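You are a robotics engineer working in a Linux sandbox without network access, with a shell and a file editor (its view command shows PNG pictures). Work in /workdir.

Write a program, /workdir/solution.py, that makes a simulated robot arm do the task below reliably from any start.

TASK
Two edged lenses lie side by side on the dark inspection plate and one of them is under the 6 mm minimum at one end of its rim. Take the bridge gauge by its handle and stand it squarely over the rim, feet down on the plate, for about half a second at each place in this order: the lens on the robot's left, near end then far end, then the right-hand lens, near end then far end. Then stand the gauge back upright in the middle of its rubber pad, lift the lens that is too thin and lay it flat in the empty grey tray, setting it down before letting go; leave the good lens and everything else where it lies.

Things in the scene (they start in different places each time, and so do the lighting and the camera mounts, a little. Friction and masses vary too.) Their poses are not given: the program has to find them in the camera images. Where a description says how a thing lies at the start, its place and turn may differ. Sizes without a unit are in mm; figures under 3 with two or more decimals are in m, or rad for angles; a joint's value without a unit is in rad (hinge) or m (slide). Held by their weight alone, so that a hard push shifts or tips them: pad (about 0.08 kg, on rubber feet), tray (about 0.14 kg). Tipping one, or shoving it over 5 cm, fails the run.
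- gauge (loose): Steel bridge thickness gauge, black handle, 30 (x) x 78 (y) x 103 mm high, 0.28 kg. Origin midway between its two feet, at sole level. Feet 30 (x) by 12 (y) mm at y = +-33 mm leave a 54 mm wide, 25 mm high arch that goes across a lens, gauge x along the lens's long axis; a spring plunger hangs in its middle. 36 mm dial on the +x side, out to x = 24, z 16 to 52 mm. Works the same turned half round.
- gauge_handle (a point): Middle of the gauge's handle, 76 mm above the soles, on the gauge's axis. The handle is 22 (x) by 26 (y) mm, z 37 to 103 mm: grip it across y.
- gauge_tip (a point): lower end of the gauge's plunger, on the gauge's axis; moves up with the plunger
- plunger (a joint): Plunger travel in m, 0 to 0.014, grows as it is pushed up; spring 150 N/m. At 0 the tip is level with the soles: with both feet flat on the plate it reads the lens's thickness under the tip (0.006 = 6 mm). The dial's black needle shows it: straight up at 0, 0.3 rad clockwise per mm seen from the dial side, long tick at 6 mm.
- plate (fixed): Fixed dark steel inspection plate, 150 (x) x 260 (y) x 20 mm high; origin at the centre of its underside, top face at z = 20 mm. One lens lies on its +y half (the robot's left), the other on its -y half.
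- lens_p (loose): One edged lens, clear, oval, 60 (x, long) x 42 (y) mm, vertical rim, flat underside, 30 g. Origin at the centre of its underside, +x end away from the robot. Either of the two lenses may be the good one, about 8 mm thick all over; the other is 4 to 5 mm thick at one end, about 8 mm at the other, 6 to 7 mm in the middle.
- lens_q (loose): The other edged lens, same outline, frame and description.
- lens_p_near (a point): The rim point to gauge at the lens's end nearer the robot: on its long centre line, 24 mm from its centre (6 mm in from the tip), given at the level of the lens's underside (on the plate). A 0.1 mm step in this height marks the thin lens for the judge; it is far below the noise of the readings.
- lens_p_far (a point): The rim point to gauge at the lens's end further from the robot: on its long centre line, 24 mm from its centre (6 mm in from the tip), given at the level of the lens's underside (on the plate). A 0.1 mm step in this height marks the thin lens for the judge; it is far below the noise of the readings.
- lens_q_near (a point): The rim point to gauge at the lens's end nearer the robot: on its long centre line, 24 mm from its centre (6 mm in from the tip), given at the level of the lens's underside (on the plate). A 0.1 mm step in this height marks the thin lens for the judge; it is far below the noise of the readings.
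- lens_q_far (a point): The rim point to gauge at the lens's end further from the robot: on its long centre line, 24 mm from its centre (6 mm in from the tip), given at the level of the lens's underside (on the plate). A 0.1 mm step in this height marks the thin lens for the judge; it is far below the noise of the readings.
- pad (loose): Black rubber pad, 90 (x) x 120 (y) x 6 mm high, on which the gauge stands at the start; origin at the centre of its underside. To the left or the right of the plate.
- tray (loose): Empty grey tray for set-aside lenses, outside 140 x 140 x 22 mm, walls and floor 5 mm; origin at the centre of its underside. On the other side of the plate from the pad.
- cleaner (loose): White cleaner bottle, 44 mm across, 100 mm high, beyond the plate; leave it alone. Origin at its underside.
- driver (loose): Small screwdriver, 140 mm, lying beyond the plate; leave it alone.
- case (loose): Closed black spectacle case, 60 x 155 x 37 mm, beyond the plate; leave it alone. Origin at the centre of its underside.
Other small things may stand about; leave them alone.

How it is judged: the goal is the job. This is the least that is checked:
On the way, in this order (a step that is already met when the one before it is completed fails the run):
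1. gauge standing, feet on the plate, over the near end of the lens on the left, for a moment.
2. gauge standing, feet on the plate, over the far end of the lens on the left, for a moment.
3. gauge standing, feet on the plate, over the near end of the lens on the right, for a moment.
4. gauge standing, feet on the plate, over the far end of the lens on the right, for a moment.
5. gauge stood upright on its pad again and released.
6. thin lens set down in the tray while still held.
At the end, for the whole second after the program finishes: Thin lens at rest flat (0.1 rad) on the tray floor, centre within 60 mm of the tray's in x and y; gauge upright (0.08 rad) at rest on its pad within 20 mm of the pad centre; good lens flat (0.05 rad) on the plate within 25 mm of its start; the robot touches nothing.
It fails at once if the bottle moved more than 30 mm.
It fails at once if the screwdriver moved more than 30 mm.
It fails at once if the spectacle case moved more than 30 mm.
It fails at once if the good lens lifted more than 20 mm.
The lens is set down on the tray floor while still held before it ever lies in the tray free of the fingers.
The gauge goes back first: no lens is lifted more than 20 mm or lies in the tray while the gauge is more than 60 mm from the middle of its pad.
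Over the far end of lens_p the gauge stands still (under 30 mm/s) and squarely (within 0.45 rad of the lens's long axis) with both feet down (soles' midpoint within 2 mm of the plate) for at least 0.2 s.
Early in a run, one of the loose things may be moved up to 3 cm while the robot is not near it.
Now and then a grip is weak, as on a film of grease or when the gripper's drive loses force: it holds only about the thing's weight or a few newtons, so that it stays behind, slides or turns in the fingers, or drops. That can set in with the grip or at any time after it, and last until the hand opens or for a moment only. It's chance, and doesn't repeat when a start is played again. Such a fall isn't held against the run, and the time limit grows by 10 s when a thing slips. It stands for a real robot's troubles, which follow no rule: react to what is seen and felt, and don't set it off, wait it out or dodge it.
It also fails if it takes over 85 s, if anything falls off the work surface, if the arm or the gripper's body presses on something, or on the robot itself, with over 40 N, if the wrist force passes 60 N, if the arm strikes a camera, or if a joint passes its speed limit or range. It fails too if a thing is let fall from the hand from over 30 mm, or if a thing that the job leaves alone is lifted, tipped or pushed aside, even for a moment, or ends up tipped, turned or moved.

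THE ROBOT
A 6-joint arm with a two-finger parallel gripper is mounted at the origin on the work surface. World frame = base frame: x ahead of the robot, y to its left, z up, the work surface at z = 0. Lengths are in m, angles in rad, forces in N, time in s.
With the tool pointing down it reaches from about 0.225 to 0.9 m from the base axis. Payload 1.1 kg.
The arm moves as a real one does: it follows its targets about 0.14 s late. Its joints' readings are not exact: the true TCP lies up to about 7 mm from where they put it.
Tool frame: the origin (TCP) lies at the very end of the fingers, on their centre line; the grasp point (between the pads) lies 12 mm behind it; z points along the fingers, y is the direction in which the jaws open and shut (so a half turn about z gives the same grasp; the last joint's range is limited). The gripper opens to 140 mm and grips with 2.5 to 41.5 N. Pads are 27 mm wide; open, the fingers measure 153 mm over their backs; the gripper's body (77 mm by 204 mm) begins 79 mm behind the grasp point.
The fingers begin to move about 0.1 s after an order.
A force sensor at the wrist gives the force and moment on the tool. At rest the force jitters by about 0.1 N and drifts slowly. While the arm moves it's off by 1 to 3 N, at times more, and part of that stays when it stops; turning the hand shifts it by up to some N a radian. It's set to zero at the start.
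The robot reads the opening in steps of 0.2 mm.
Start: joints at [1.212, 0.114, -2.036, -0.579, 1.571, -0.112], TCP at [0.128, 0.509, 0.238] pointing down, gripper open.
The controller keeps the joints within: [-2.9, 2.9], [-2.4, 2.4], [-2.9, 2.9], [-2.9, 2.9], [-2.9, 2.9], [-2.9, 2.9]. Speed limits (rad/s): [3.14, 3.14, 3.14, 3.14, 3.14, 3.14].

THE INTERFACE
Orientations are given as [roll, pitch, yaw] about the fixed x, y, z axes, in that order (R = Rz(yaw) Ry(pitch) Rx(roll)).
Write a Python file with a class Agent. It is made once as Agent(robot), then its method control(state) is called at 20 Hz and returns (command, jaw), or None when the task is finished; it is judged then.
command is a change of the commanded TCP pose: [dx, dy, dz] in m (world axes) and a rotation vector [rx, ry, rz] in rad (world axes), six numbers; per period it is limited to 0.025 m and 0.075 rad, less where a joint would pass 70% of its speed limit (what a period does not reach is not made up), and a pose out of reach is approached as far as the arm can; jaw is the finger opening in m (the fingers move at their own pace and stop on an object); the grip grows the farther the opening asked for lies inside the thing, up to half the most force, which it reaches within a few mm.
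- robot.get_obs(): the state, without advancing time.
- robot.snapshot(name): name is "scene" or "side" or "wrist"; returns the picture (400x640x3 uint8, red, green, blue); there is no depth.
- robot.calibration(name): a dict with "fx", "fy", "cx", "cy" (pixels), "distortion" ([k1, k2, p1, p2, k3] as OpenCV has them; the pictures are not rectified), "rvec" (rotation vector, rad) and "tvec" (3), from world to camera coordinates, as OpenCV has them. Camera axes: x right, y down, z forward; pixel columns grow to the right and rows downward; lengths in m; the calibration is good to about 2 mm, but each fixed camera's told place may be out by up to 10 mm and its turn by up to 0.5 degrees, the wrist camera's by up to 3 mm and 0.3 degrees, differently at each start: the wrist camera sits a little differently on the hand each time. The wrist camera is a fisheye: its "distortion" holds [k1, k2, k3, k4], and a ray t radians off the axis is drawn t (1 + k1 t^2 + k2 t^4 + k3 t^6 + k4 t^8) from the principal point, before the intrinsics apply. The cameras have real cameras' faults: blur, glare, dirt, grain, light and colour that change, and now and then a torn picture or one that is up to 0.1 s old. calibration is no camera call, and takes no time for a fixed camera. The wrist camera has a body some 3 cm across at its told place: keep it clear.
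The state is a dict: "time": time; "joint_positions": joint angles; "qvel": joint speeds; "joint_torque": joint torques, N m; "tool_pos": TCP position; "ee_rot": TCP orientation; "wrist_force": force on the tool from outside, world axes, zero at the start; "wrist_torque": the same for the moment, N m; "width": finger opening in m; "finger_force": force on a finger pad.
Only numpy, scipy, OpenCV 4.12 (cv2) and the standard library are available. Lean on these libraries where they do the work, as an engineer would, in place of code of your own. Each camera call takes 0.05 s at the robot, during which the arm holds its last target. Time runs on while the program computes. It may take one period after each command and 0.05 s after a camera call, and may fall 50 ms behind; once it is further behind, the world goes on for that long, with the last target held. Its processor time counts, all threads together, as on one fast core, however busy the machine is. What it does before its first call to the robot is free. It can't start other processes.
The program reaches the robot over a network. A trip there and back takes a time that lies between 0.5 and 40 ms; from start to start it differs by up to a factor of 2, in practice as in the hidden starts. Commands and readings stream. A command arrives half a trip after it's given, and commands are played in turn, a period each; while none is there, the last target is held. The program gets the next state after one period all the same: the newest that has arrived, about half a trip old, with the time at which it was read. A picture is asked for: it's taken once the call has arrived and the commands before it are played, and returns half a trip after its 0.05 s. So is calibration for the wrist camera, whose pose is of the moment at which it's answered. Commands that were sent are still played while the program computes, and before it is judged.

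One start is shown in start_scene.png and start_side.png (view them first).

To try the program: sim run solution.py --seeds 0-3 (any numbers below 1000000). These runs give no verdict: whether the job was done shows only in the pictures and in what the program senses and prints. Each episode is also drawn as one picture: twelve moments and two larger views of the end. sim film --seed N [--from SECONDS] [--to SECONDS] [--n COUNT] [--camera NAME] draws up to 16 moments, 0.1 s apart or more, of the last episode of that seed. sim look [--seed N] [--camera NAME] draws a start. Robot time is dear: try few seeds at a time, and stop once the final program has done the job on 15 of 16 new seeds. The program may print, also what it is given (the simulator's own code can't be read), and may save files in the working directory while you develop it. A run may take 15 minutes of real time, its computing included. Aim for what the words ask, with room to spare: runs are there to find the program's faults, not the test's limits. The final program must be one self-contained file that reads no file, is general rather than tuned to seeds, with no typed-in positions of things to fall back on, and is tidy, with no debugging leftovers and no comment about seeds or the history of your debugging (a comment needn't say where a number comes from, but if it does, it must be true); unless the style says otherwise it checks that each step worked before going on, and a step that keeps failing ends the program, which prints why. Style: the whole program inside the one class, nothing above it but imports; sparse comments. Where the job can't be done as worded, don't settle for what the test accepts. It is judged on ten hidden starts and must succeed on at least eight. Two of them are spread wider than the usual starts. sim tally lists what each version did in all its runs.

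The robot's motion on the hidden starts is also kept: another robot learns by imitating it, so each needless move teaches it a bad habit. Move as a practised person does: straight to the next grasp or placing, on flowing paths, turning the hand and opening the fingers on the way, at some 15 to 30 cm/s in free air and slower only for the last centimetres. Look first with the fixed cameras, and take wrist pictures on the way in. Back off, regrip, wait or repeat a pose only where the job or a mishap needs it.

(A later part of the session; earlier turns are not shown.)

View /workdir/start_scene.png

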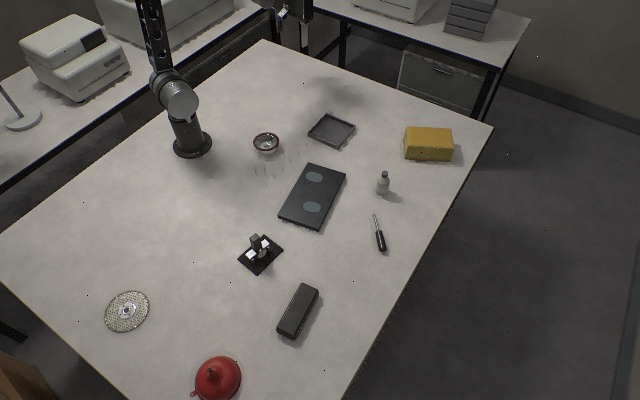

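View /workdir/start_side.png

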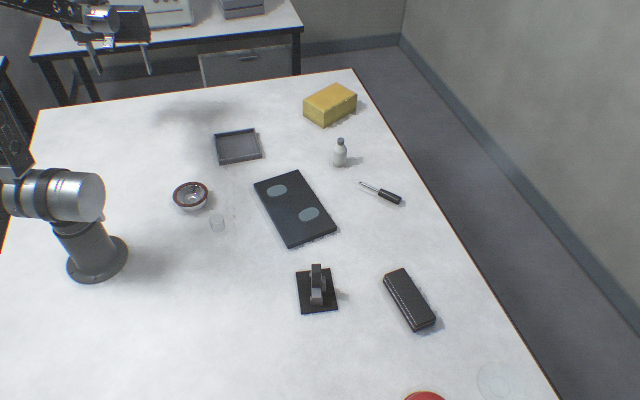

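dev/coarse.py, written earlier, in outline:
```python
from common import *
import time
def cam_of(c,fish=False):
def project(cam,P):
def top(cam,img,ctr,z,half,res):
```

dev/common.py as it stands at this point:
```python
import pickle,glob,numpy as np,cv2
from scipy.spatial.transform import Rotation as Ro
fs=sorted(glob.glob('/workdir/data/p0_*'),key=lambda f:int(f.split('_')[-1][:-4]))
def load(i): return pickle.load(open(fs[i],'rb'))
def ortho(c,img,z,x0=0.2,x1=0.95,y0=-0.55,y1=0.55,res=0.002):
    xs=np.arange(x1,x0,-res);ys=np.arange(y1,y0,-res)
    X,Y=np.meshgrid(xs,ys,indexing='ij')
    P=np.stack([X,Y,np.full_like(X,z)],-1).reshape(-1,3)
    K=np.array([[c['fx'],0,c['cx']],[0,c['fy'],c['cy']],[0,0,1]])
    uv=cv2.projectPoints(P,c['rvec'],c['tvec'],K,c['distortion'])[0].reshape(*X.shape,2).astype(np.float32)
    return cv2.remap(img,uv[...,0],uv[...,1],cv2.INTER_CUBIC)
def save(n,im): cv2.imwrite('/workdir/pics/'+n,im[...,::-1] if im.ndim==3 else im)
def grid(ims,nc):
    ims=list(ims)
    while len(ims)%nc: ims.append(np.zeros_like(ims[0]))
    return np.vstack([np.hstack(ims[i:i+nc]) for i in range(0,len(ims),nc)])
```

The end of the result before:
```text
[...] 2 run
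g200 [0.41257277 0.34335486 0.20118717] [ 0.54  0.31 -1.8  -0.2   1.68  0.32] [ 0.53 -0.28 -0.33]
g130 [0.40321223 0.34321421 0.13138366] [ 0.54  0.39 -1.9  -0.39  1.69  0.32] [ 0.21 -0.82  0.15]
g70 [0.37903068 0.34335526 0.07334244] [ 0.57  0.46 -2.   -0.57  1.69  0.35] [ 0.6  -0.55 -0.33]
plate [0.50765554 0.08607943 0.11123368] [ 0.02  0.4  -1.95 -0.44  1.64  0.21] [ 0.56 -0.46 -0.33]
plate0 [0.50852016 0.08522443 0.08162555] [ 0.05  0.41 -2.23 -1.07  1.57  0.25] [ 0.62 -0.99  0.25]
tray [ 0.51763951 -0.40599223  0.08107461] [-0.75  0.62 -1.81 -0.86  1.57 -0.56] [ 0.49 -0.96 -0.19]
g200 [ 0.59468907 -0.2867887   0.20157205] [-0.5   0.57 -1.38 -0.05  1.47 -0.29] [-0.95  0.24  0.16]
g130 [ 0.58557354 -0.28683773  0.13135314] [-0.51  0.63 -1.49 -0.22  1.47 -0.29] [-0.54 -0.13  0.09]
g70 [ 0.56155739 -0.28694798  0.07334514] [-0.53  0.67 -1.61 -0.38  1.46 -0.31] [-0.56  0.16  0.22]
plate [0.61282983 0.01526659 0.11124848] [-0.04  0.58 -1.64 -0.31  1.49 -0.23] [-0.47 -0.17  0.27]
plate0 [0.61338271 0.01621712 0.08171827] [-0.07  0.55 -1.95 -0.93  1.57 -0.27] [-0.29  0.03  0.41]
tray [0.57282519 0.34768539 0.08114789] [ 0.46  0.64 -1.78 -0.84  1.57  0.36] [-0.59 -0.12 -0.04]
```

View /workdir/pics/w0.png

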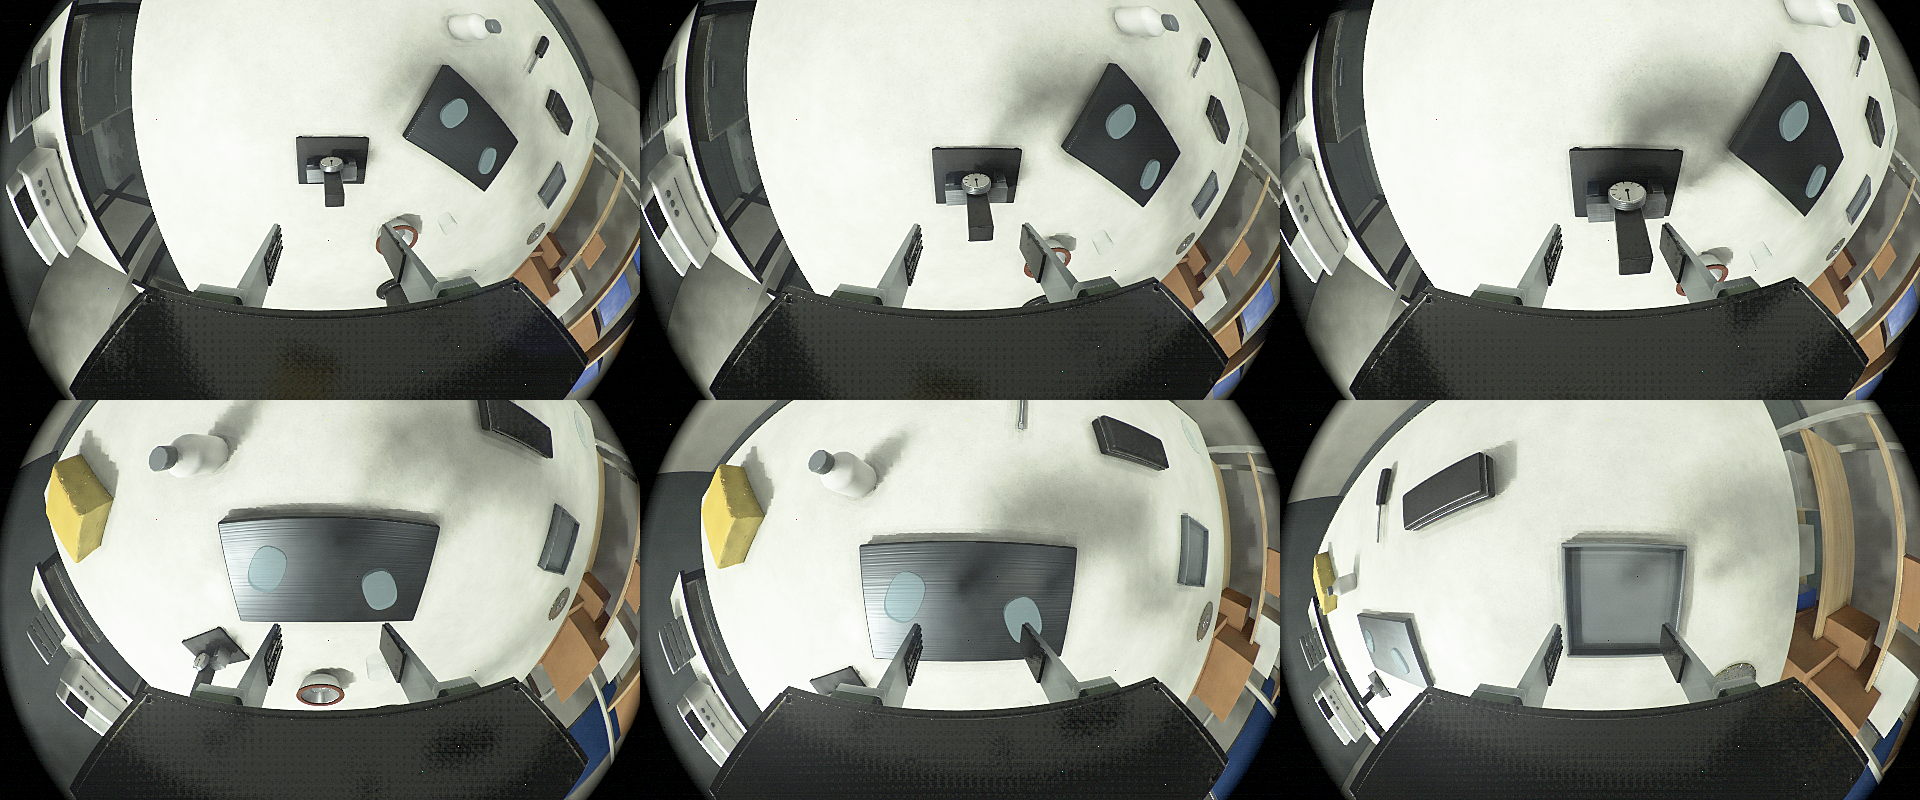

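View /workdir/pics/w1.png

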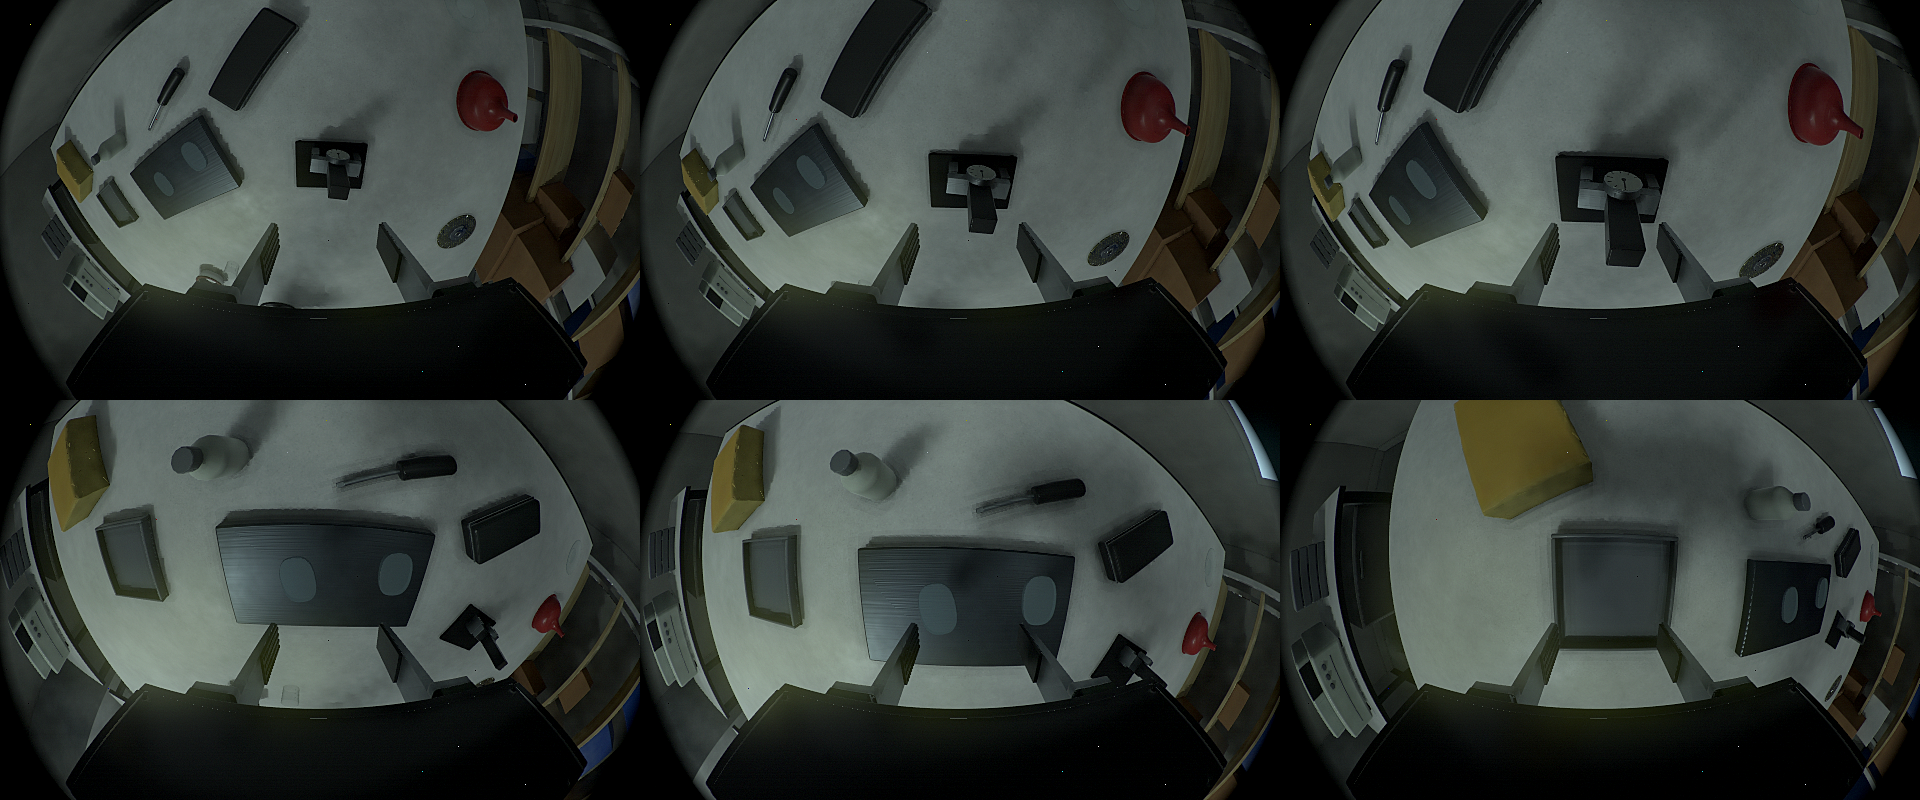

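```bash
cd /workdir/dev; python3 -c "
from coarse import *
ims=[];l=[]
for k,f in enumerate(sorted(glob.glob('../data/p1_*'))):
  log,sh=pickle.load(open(f,'rb'))
  for s in sh[2:4]:
    im=s[1][135:285,270:420].astype(np.float32); im=(255*(im/im.max())**.6).astype(np.uint8)
    ims.append(cv2.resize(im,None,fx=5,fy=5,interpolation=cv2.INTER_CUBIC))
  for s in sh[4:6]:
    T=top(cam_of(s[2],True),s[1],sh[0][1],.028,(.1,.16),.0005)[0].astype(np.float32)
    l.append((255*(T/T.max())**.7).astype(np.uint8))
save('z.png',grid(ims,2));save('z2.png',grid(l,4))
"
```

View /workdir/pics/z.png

View /workdir/pics/z2.png

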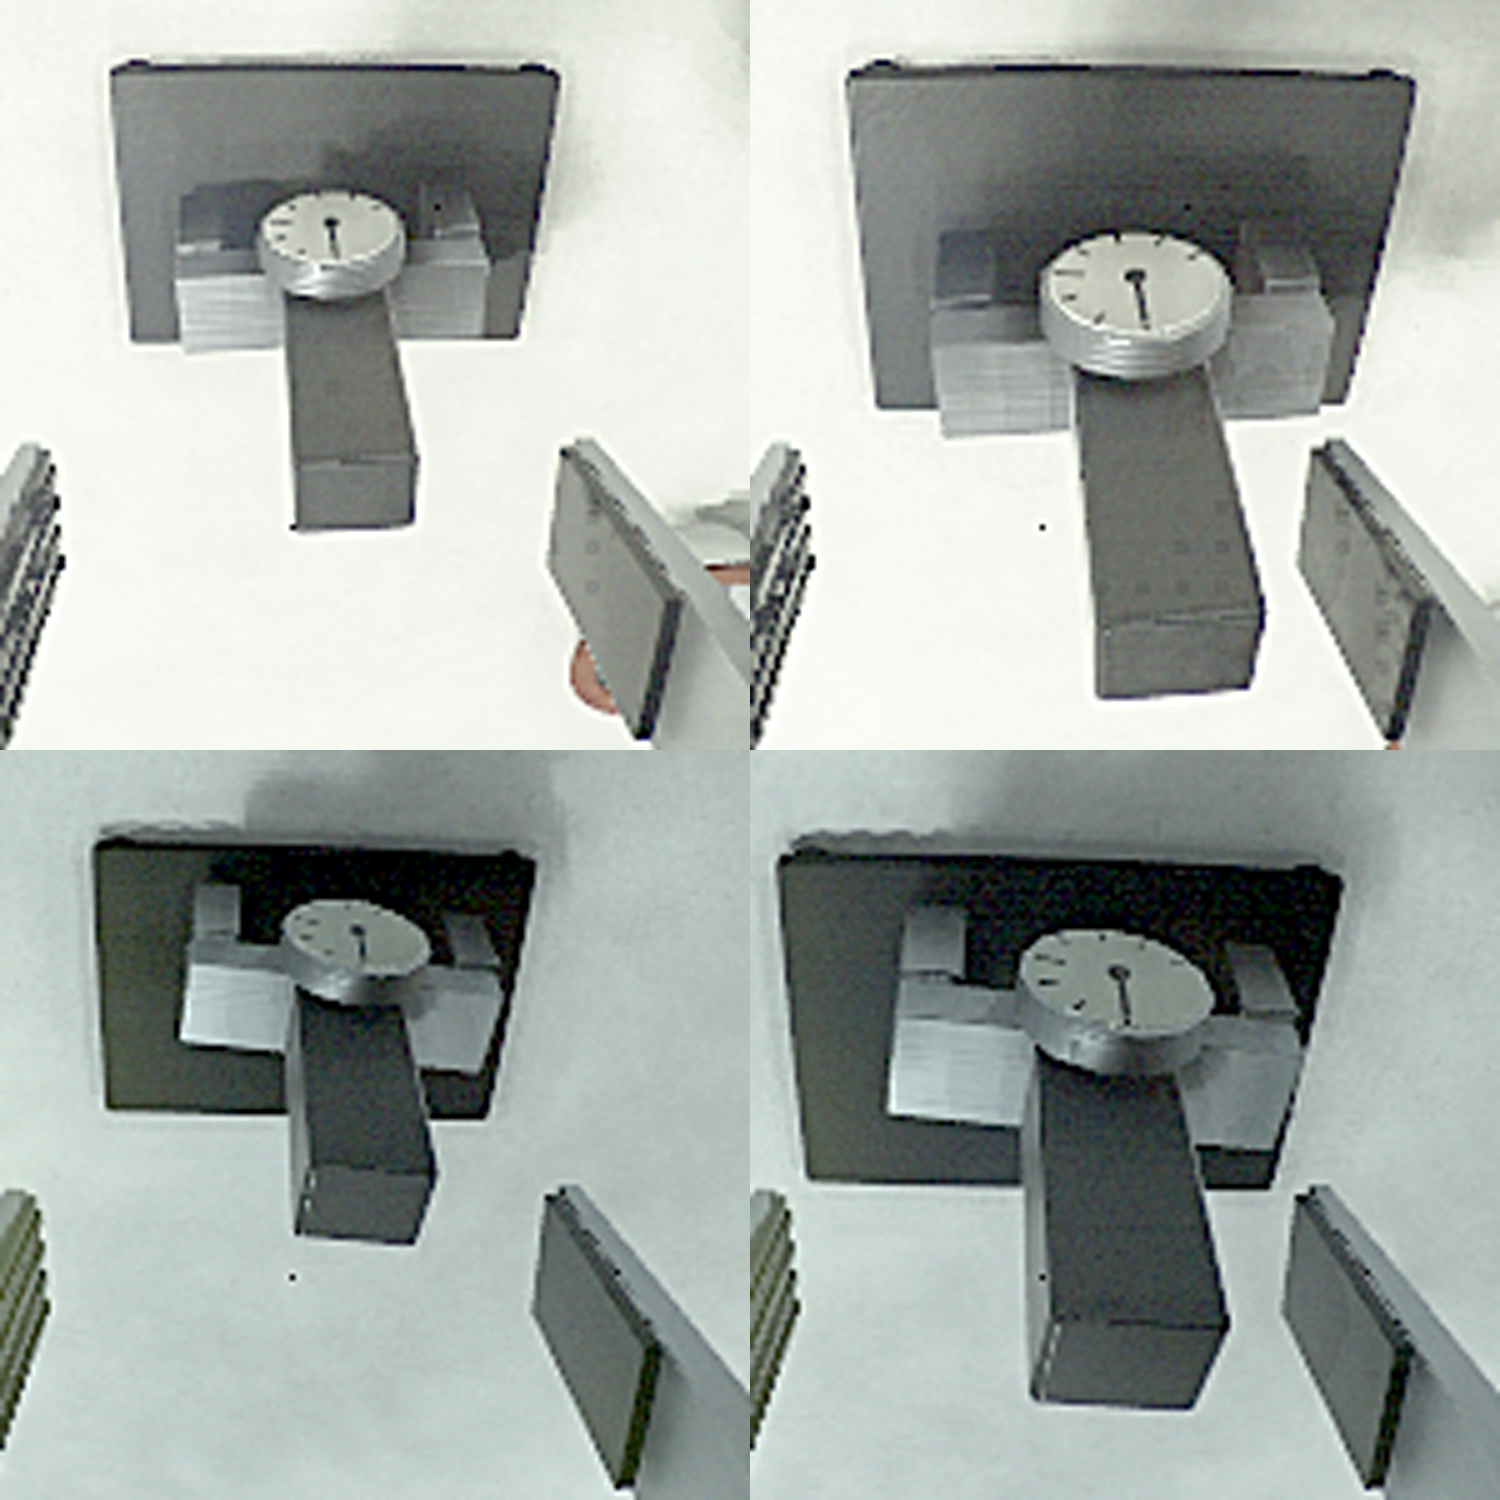

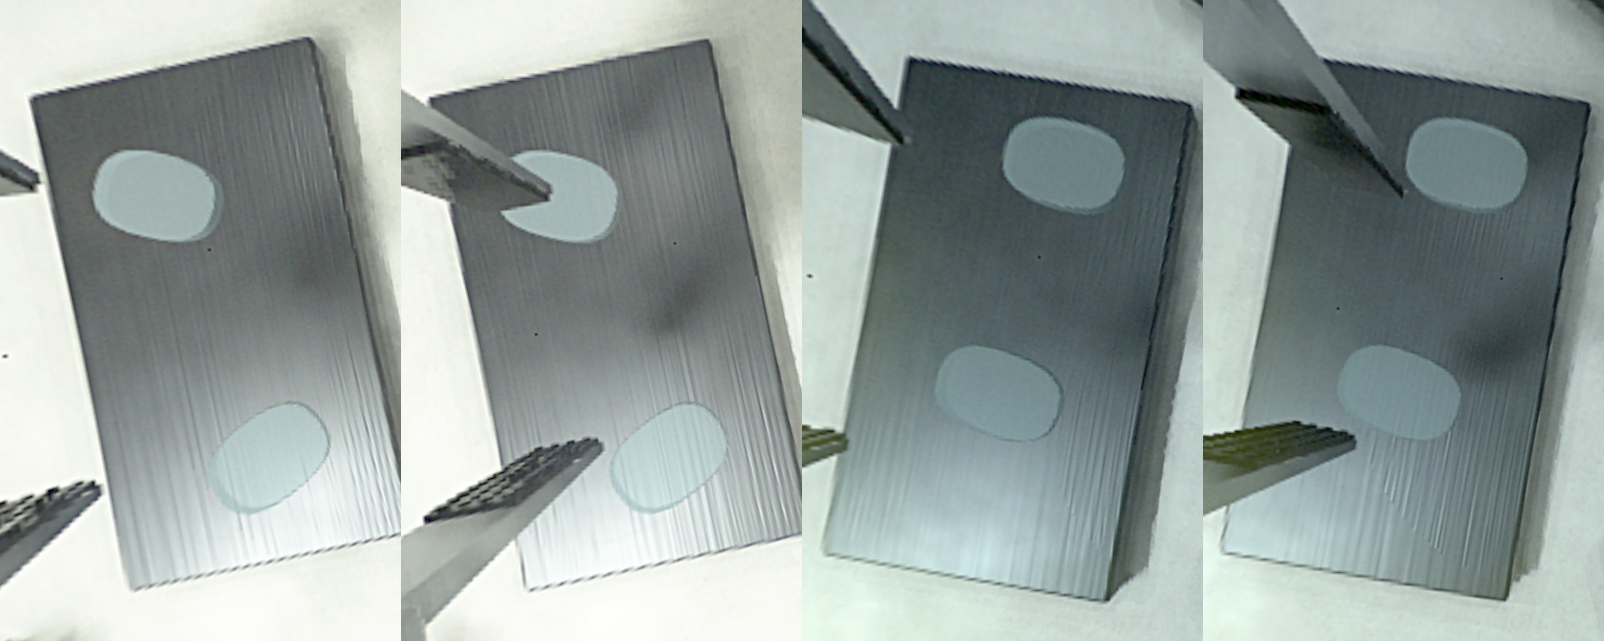

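```bash
cd /workdir; cat > solution.py <<'E'
import cv2
import numpy as np
from scipy.spatial.transform import Rotation


class Agent:
    """Gauges both lenses at both ends, puts the gauge back and sets the thin lens aside.

    Poses are 4x4 matrices. A model is a set of edge samples (points and tangents) with the
    boxes that can hide them. The job is a generator that yields once per control period.
    """

    class Failure(Exception):
        pass

    class Slip(Exception):
        pass

    DT = 0.05
    PLATE, PAD, TRAY = (0.150, 0.260, 0.020), (0.090, 0.120, 0.006), (0.140, 0.140, 0.022)
    TRAY_FLOOR = 0.005
    LENS = (0.060, 0.042, 0.008)
    DIAL = (0.024, 0.0, 0.034)

    def __init__(self, robot):
        cv2.setNumThreads(1)
        self.robot = robot
        self.models = self.build_models()

    # ---------------------------------------------------------------- geometry

    @staticmethod
    def pose(xyz, yaw=0.0, pitch=0.0, roll=0.0):
        T = np.eye(4)
        T[:3, :3] = Rotation.from_euler("xyz", [roll, pitch, yaw]).as_matrix()
        T[:3, 3] = xyz
        return T

    @staticmethod
    def apply(T, points):
        return np.asarray(points) @ T[:3, :3].T + T[:3, 3]

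    @staticmethod
    def yaw(T):
        return np.arctan2(-T[0, 1], T[1, 1])

    @staticmethod
    def nudge(T, d):
        """T moved by d[:3] and turned by d[3:], both in its own frame."""
        D = np.eye(4)
        D[:3, :3] = cv2.Rodrigues(np.asarray(d[3:], float))[0]
        D[:3, 3] = d[:3]
        return T @ D

    @staticmethod
    def offset(A, B):
        """The nudge that takes A to B."""
        D = np.linalg.inv(A) @ B
        return np.r_[D[:3, 3], Rotation.from_matrix(D[:3, :3]).as_rotvec()]

    def build_models(self):
        def block(size, z=0.0, y=0.0):
            return np.array([[-size[0] / 2, y - size[1] / 2, z], [size[0] / 2, y + size[1] / 2, z + size[2]]])

        def line(a, b, step):
            a, b = np.array(a, float), np.array(b, float)
            length = np.linalg.norm(b - a)
            n = max(2, round(length / step))
            return np.hstack([a + np.outer((np.arange(n) + 0.5) / n, b - a), np.tile((b - a) / length, (n, 1))])

        def ring(box, z, step):
            (x0, y0, _), (x1, y1, _) = box
            c = [(x0, y0, z), (x1, y0, z), (x1, y1, z), (x0, y1, z)]
            return [line(c[i - 1], c[i], step) for i in range(4)]

        def posts(box, step):
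            return [line((x, y, box[0, 2]), (x, y, box[1, 2]), step) for x in box[:, 0] for y in box[:, 1]]

        def loop(points):
            t = np.roll(points, -1, 0) - np.roll(points, 1, 0)
            return np.hstack([points, t / np.linalg.norm(t, axis=1, keepdims=True)])

        def model(edges, solids):
            edges = np.vstack(edges)
            return {"points": edges[:, :3], "tangents": edges[:, 3:], "solids": np.array(solids).reshape(-1, 2, 3)}

        a = np.linspace(0, 2 * np.pi, 48, endpoint=False)
        handle, bridge = block((0.022, 0.026, 0.066), 0.037), block((0.030, 0.078, 0.012), 0.025)
        feet = [block((0.030, 0.012, 0.025), 0.0, y) for y in (-0.033, 0.033)]
        dial = [np.array([[0.015, -y, 0.034 - z], [0.024, y, 0.034 + z]])
                for y, z in ((0.017, 0.007), (0.013, 0.013), (0.007, 0.017))]
        gauge = posts(handle, 0.005) + ring(handle, 0.103, 0.004) + posts(bridge, 0.004) + ring(bridge, 0.037, 0.004)
        gauge.append(loop(self.DIAL + 0.0175 * np.c_[0 * a, np.cos(a), np.sin(a)]))
        for foot in feet:
            gauge += posts(foot, 0.005) + ring(foot, 0.0, 0.004)
        radius = (np.abs(np.cos(a) / 0.030) ** 2.5 + np.abs(np.sin(a) / 0.021) ** 2.5) ** -0.4
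        oval = loop(np.c_[radius * np.cos(a), radius * np.sin(a), 0 * a])
        plate, pad, tray = block(self.PLATE), block(self.PAD), block(self.TRAY)
        return {
            "gauge": model(gauge, [handle, bridge] + feet + dial),
            "lens": dict(model([oval], []), wall=0.007),
            "plate": dict(model(ring(plate, 0.0, 0.008), []), wall=self.PLATE[2]),
            "pad": dict(model(ring(pad, 0.001, 0.005), []), wall=self.PAD[2] - 0.001),
            "tray": dict(model(ring(tray, 0.0, 0.007), []), wall=self.TRAY[2]),
        }

    # ---------------------------------------------------------------- vision

    @staticmethod
    def camera(calibration):
        T = np.eye(4)
        T[:3, :3] = cv2.Rodrigues(np.asarray(calibration["rvec"], float))[0]
        T[:3, 3] = np.ravel(calibration["tvec"])
        return {"pose": np.linalg.inv(T), "k": np.ravel(calibration["distortion"]), "screens": [],
                "K": np.array([[calibration["fx"], 0, calibration["cx"]], [0, calibration["fy"], calibration["cy"]], [0, 0, 1]])}

    @staticmethod
    def project(view, points):
        Q = (points - view["pose"][:3, 3]) @ view["pose"][:3, :3]
        k, K = view["k"], view["K"]
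        r = np.hypot(Q[..., 0], Q[..., 1]) + 1e-9
        if len(k) == 4:
            t = np.arctan2(r, Q[..., 2])
            scale = t * np.polyval([k[3], k[2], k[1], k[0], 1], t * t) / r
        else:
            scale = np.polyval([k[4], k[1], k[0], 1], (r / Q[..., 2]) ** 2) / Q[..., 2]
        return Q[..., :2] * scale[..., None] * K[[0, 1], [0, 1]] + K[:2, 2]

    @staticmethod
    def sample(image, uv):
        return cv2.remap(image, uv.astype(np.float32), None, cv2.INTER_LINEAR, borderMode=cv2.BORDER_REPLICATE)

    @staticmethod
    def develop(view, image):
        """Adds log brightness and the lenses' blue-green tint, which do not depend on exposure."""
        rgb = cv2.GaussianBlur(image.astype(np.float32), (0, 0), 0.7)
        floor = 0.12 * float(image[::8, ::8].mean()) + 4
        r, g, b = cv2.split(cv2.log(rgb + floor))
        view["light"] = 0.3 * r + 0.55 * g + 0.15 * b
        view["tint"] = cv2.GaussianBlur(0.75 * g + 0.25 * b - r, (0, 0), 0.8)
        return view

    def hidden(self, view, points, screens):
        """Which points lie behind the boxes of the (pose, boxes) pairs in screens."""
        out = np.zeros(len(points), bool)
        for T, boxes in screens:
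            inverse = np.linalg.inv(T)
            p = self.apply(inverse, points)[:, None]
            ray = self.apply(inverse, view["pose"][:3, 3]) - p + 1e-12
            a, b = (boxes[:, 0] + 3e-4 - p) / ray, (boxes[:, 1] - 3e-4 - p) / ray
            enter, leave = np.minimum(a, b).max(2), np.maximum(a, b).min(2)
            out |= ((leave > np.maximum(enter, 0)) & (enter < 1)).any(1)
        return out

    def edges(self, view, name, T, screened=True):
        """The model's visible edge samples; a flat thing shows its foot in front and its top behind."""
        model = self.models[name]
        points, tangents = model["points"].copy(), model["tangents"]
        if "wall" in model:
            eye = self.apply(np.linalg.inv(T), view["pose"][:3, 3])
            points[np.cross(eye - points, tangents)[:, 2] < 0, 2] += model["wall"]
        screens = [(T, model["solids"])] if len(model["solids"]) else []
        world = self.apply(T, points)
        keep = ~self.hidden(view, world, screens + (view["screens"] if screened else []))
        keep &= (np.abs(self.project(view, world) - (320, 200)) < (312, 192)).all(1)
        return points[keep], tangents[keep]

    def trace(self, view, T, points, tangents):
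        """Pixels, image normals (outward for a flat thing) and pixels per metre of world motion."""
        world = self.apply(T, points)
        uv = self.project(view, world + 1e-4 * np.vstack([np.zeros(3), np.eye(3)])[:, None])
        J = (uv[1:] - uv[0]).transpose(1, 2, 0) / 1e-4
        t = np.einsum("nij,nj->ni", J, tangents @ T[:3, :3].T)
        t /= np.linalg.norm(t, axis=1, keepdims=True) + 1e-9
        return uv[0], np.c_[-t[:, 1], t[:, 0]], J

    def contrast(self, name, light, tint):
        """Edge strength from the outward slopes of brightness and tint."""
        if name == "lens":
            return 0.6 * np.abs(light) + np.maximum(-3 * tint, -0.3 * np.abs(light))
        if name == "gauge":
            return np.abs(light)
        return np.maximum(light, -0.5 * light if name == "plate" else 0)

    def search(self, view, name, poses, reach, step, axes=(0, 1)):
        """The best match to the picture among the poses shifted over a grid along two of their axes."""
        if "slopes" not in view:
            view["slopes"] = cv2.merge([cv2.Sobel(view[c], cv2.CV_32F, dx, 1 - dx, scale=1 / 8)
                                        for c in ("light", "tint") for dx in (1, 0)])
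        grid = np.stack(np.meshgrid(*[np.arange(-r, r + step / 2, step) for r in np.broadcast_to(reach, 2)]), -1)
        grid = grid.reshape(-1, 2)
        best, best_score = poses[0], -1.0
        for T in poses:
            points, tangents = self.edges(view, name, T, screened=False)
            if len(points) < 12:
                continue
            stride = max(1, len(points) // 48)
            uv, n, J = self.trace(view, T, points[::stride], tangents[::stride])
            moves = T[:3, axes]
            at = uv[:, None] + grid @ (J @ moves).transpose(0, 2, 1)
            g = self.sample(view["slopes"], at)
            nx, ny = n.astype(np.float32).T[:, :, None]
            across = self.contrast(name, g[..., 0] * nx + g[..., 1] * ny, g[..., 2] * nx + g[..., 3] * ny)
            along = np.abs(g[..., 1] * nx - g[..., 0] * ny)
            score = (np.maximum(across - 0.7 * along, 0) / (across + along + 0.03)).mean(0)
            k = score.argmax()
            if score[k] > best_score:
                best, best_score = T.copy(), score[k]
                best[:3, 3] += moves @ grid[k]
        return best, best_score

    def fit(self, view, name, T, spread, prior=None):
        """Robust fit of the model's edges; spread is the uncertainty of the prior along its six axes.

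        Returns the pose and the share of the visible outline that was found."""
        prior = T if prior is None else prior
        stiffness = 1 / np.maximum(spread, 1e-6)
        steps = np.arange(-6, 6.1, 0.5)
        share = 0.0
        for window in (3.0, 2.0, 1.3, 1.0):
            points, tangents = self.edges(view, name, T)
            if len(points) < 12:
                return T, 0.0
            uv, n, J = self.trace(view, T, points, tangents)
            at = uv[:, None] + steps[:, None] * n[:, None]
            strength = self.contrast(name, *[np.gradient(self.sample(view[c], at), 0.5, axis=1) for c in ("light", "tint")])
            left, mid, right = strength[:, :-2], strength[:, 1:-1], strength[:, 2:]
            rating = np.sqrt(np.maximum(mid, 0)) * ((mid >= left) & (mid > right)) * np.exp(-0.5 * (steps[1:-1] / window) ** 2)
            pick = np.arange(len(uv)), rating.argmax(1)
            left, mid, right = left[pick], mid[pick], right[pick]
            error = steps[1:-1][pick[1]] + 0.25 * np.clip((right - left) / (2 * mid - left - right + 1e-9), -1, 1)
            trust = np.clip(mid / 0.04, 0, 1) * (rating[pick] > 0)
            A = np.einsum("ni,nij->nj", n, J) @ T[:3, :3]
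            A = np.hstack([A, np.cross(points, A)])
            pull, d = self.offset(T, prior), np.zeros(6)
            for _ in range(4):
                w = trust / (1 + ((error - A @ d) / (0.5 * window)) ** 2)
                d = np.linalg.solve(A.T @ (w[:, None] * A) + np.diag(stiffness ** 2), A.T @ (w * error) + stiffness ** 2 * pull)
            T = self.nudge(T, d)
            share = np.mean((np.abs(error - A @ d) < 1.0) & (trust > 0.3))
        return T, share

    def hand_screens(self, hand, width):
        fingers = [[[-x, min(s * width / 2, s * (width / 2 + y)), z0], [x, max(s * width / 2, s * (width / 2 + y)), z1]]
                   for s in (-1, 1) for x, y, z0, z1 in ((0.015, 0.008, -0.030, 0.002), (0.016, 0.016, -0.092, -0.030))]
        return hand, np.array(fingers + [[[-0.040, -0.104, -0.160], [0.040, 0.104, -0.089]]])
E
cd dev; cat > vis.py <<'E'
from common import *
import sys,time; sys.path.insert(0,'/workdir')
from solution import Agent
A=Agent(None)
def mkview(s):
    v=A.develop(A.camera(s[2]),s[1]); st=s[3]
    H=A.pose(st['tool_pos'],*st['ee_rot'][::-1]); v['screens']=[A.hand_screens(H,st['width'])]; v['img']=s[1]; return v
def draw(v,items,box=None,k=5):
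    pts=[A.project(v,A.apply(T,A.edges(v,n,T)[0])) for n,T in items]
    if box is None:
        al=np.vstack(pts);c=(al.min(0)+al.max(0))/2; h=360//k
        box=(int(np.clip(c[0]-h,0,640-2*h)),int(np.clip(c[1]-h,0,400-2*h)),2*h,2*h)
    x,y,w,h=box
    im=v['img'][y:y+h,x:x+w].astype(np.float32); im=(255*(im/im.max())**.6).astype(np.uint8)
    im=cv2.resize(im,None,fx=k,fy=k,interpolation=cv2.INTER_CUBIC)
    for p in pts:
        for u in p: cv2.circle(im,tuple(np.round((u-(x,y)+.5)*k-.5).astype(int).tolist()),1,(255,0,0),-1)
    return im
def fmt(T): return np.r_[T[:3,3]*1000,Ro.from_matrix(T[:3,:3]).as_euler('xyz')*100].round(1)
if __name__=='__main__':
  np.set_printoptions(suppress=True)
  ims=[]
  for f in sorted(glob.glob('../data/p1_*')):
    log,sh=pickle.load(open(f,'rb'));_,plate,tray,pad=sh[0]
    for s in sh[1:4]:
        t0=time.time();v=mkview(s);t1=time.time()
        G,sc=A.search(v,'gauge',[A.pose([*pad[:2],.006],pad[2]+d) for d in np.arange(-.4,.41,.1)],.05,.0025);t2=time.time()
        G,q=A.fit(v,'gauge',G,[.01,.01,.004,.005,.005,.2]);t3=time.time()
        v['screens'].append((G,A.models['gauge']['solids']))
        P,sp=A.search(v,'pad',[A.pose([*pad[:2],0],pad[2]+d) for d in np.arange(-.2,.21,.05)],.05,.0025)
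        P,qp=A.fit(v,'pad',P,[.01,.01,.004,.005,.005,.2]);v['screens'].pop()
        print(s[0],fmt(G),round(sc,2),round(q,2),fmt(P),round(sp,2),round(qp,2),np.round([t1-t0,t2-t1,t3-t2],3))
        if s[0]!='g200': ims.append(draw(v,[('gauge',G),('pad',P)]))
    for s in sh[4:6]:
        v=mkview(s)
        P,sp=A.search(v,'plate',[A.pose([*plate[:2],0],plate[2]+d) for d in np.arange(-.1,.11,.025)],.03,.0025)
        P,qp=A.fit(v,'plate',P,[.01,.01,.004,.005,.005,.2]);it=[('plate',P)];print(fmt(P),sp,qp)
        for sg in (1,-1):
            L,sl=A.search(v,'lens',[P@A.pose([0,sg*.065,.02],d) for d in np.arange(-.6,.61,.15)],.055,.002)
            L,ql=A.fit(v,'lens',L,[.01,.01,0,0,0,.3]);it.append(('lens',L));print('  ',fmt(L),sl,ql)
        ims.append(draw(v,it,k=3))
  save('z.png',grid(ims,2)[:1440]);save('z2.png',grid(ims,2)[1440:])
E
python3 vis.py
```

View /workdir/pics/z.png

View /workdir/pics/z2.png

```text
g200 [383.5 328.    6.4   0.2  -0.   25.3] 0.58 0.9 [389.7 327.1  -0.2   0.   -0.1  20.8] 0.77 1.0 [0.013 0.033 0.007]
g130 [383.  327.1   6.2   0.3   0.1  27.4] 0.52 0.83 [389.9 326.7   0.8  -0.   -0.1  20.5] 0.72 1.0 [0.005 0.025 0.006]
g70 [385.1 327.5  10.3   0.1  -0.1  26.3] 0.51 0.78 [390.4 326.3   1.5  -0.   -0.1  20.4] 0.67 0.98 [0.003 0.027 0.005]
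[509.9  83.6   2.2  -0.   -0.2 -20.6] 0.65055084 0.711340206185567
   [541.  154.6  22.2   0.1  -0.2 -63. ] 0.6759724 0.9791666666666666
   [485.2  22.7  22.2  -0.1  -0.2  22.5] 0.79695255 1.0
[513.8  82.8   1.7  -0.    0.  -20.5] 0.677305 1.0
   [540.7 154.8  21.7  -0.    0.  -64.1] 0.6473474 1.0
   [485.5  22.8  21.7   0.    0.   22.7] 0.6578396 0.9473684210526315
g200 [ 575.7 -297.7   10.4   -0.    -0.2  -31.5] 0.6 0.82 [ 558.3 -288.2   -1.9   -0.    -0.2  -23.6] 0.8 1.0 [0.005 0.025 0.006]
g130 [ 574.8 -297.7    9.5    0.    -0.2  -32.3] 0.64 0.87 [ 558.3 -288.3   -0.3   -0.1   -0.2  -23.6] 0.77 1.0 [0.003 0.024 0.005]
g70 [ 575.6 -298.3   11.6    0.    -0.3  -30.8] 0.56 0.83 [ 558.8 -288.6    1.    -0.1   -0.3  -23.2] 0.68 1.0 [0.003 0.025 0.005]
[610.8  18.8   2.    0.1  -0.4  16.6] 0.63137543 0.9895833333333334
   [608.9  51.7  22.   -0.   -0.4  39.3] 0.6334314 1.0
   [643.  -63.4  22.    0.1  -0.4  24. ] 0.7203662 0.9166666666666666
[610.5  18.3   2.    0.   -0.   16.7] 0.62634075 1.0
   [609.9  51.1  22.   -0.   -0.   36.1] 0.6056227 1.0
   [643.9 -63.4  22.   -0.   -0.   22.8] 0.746054 0.9318181818181818
```

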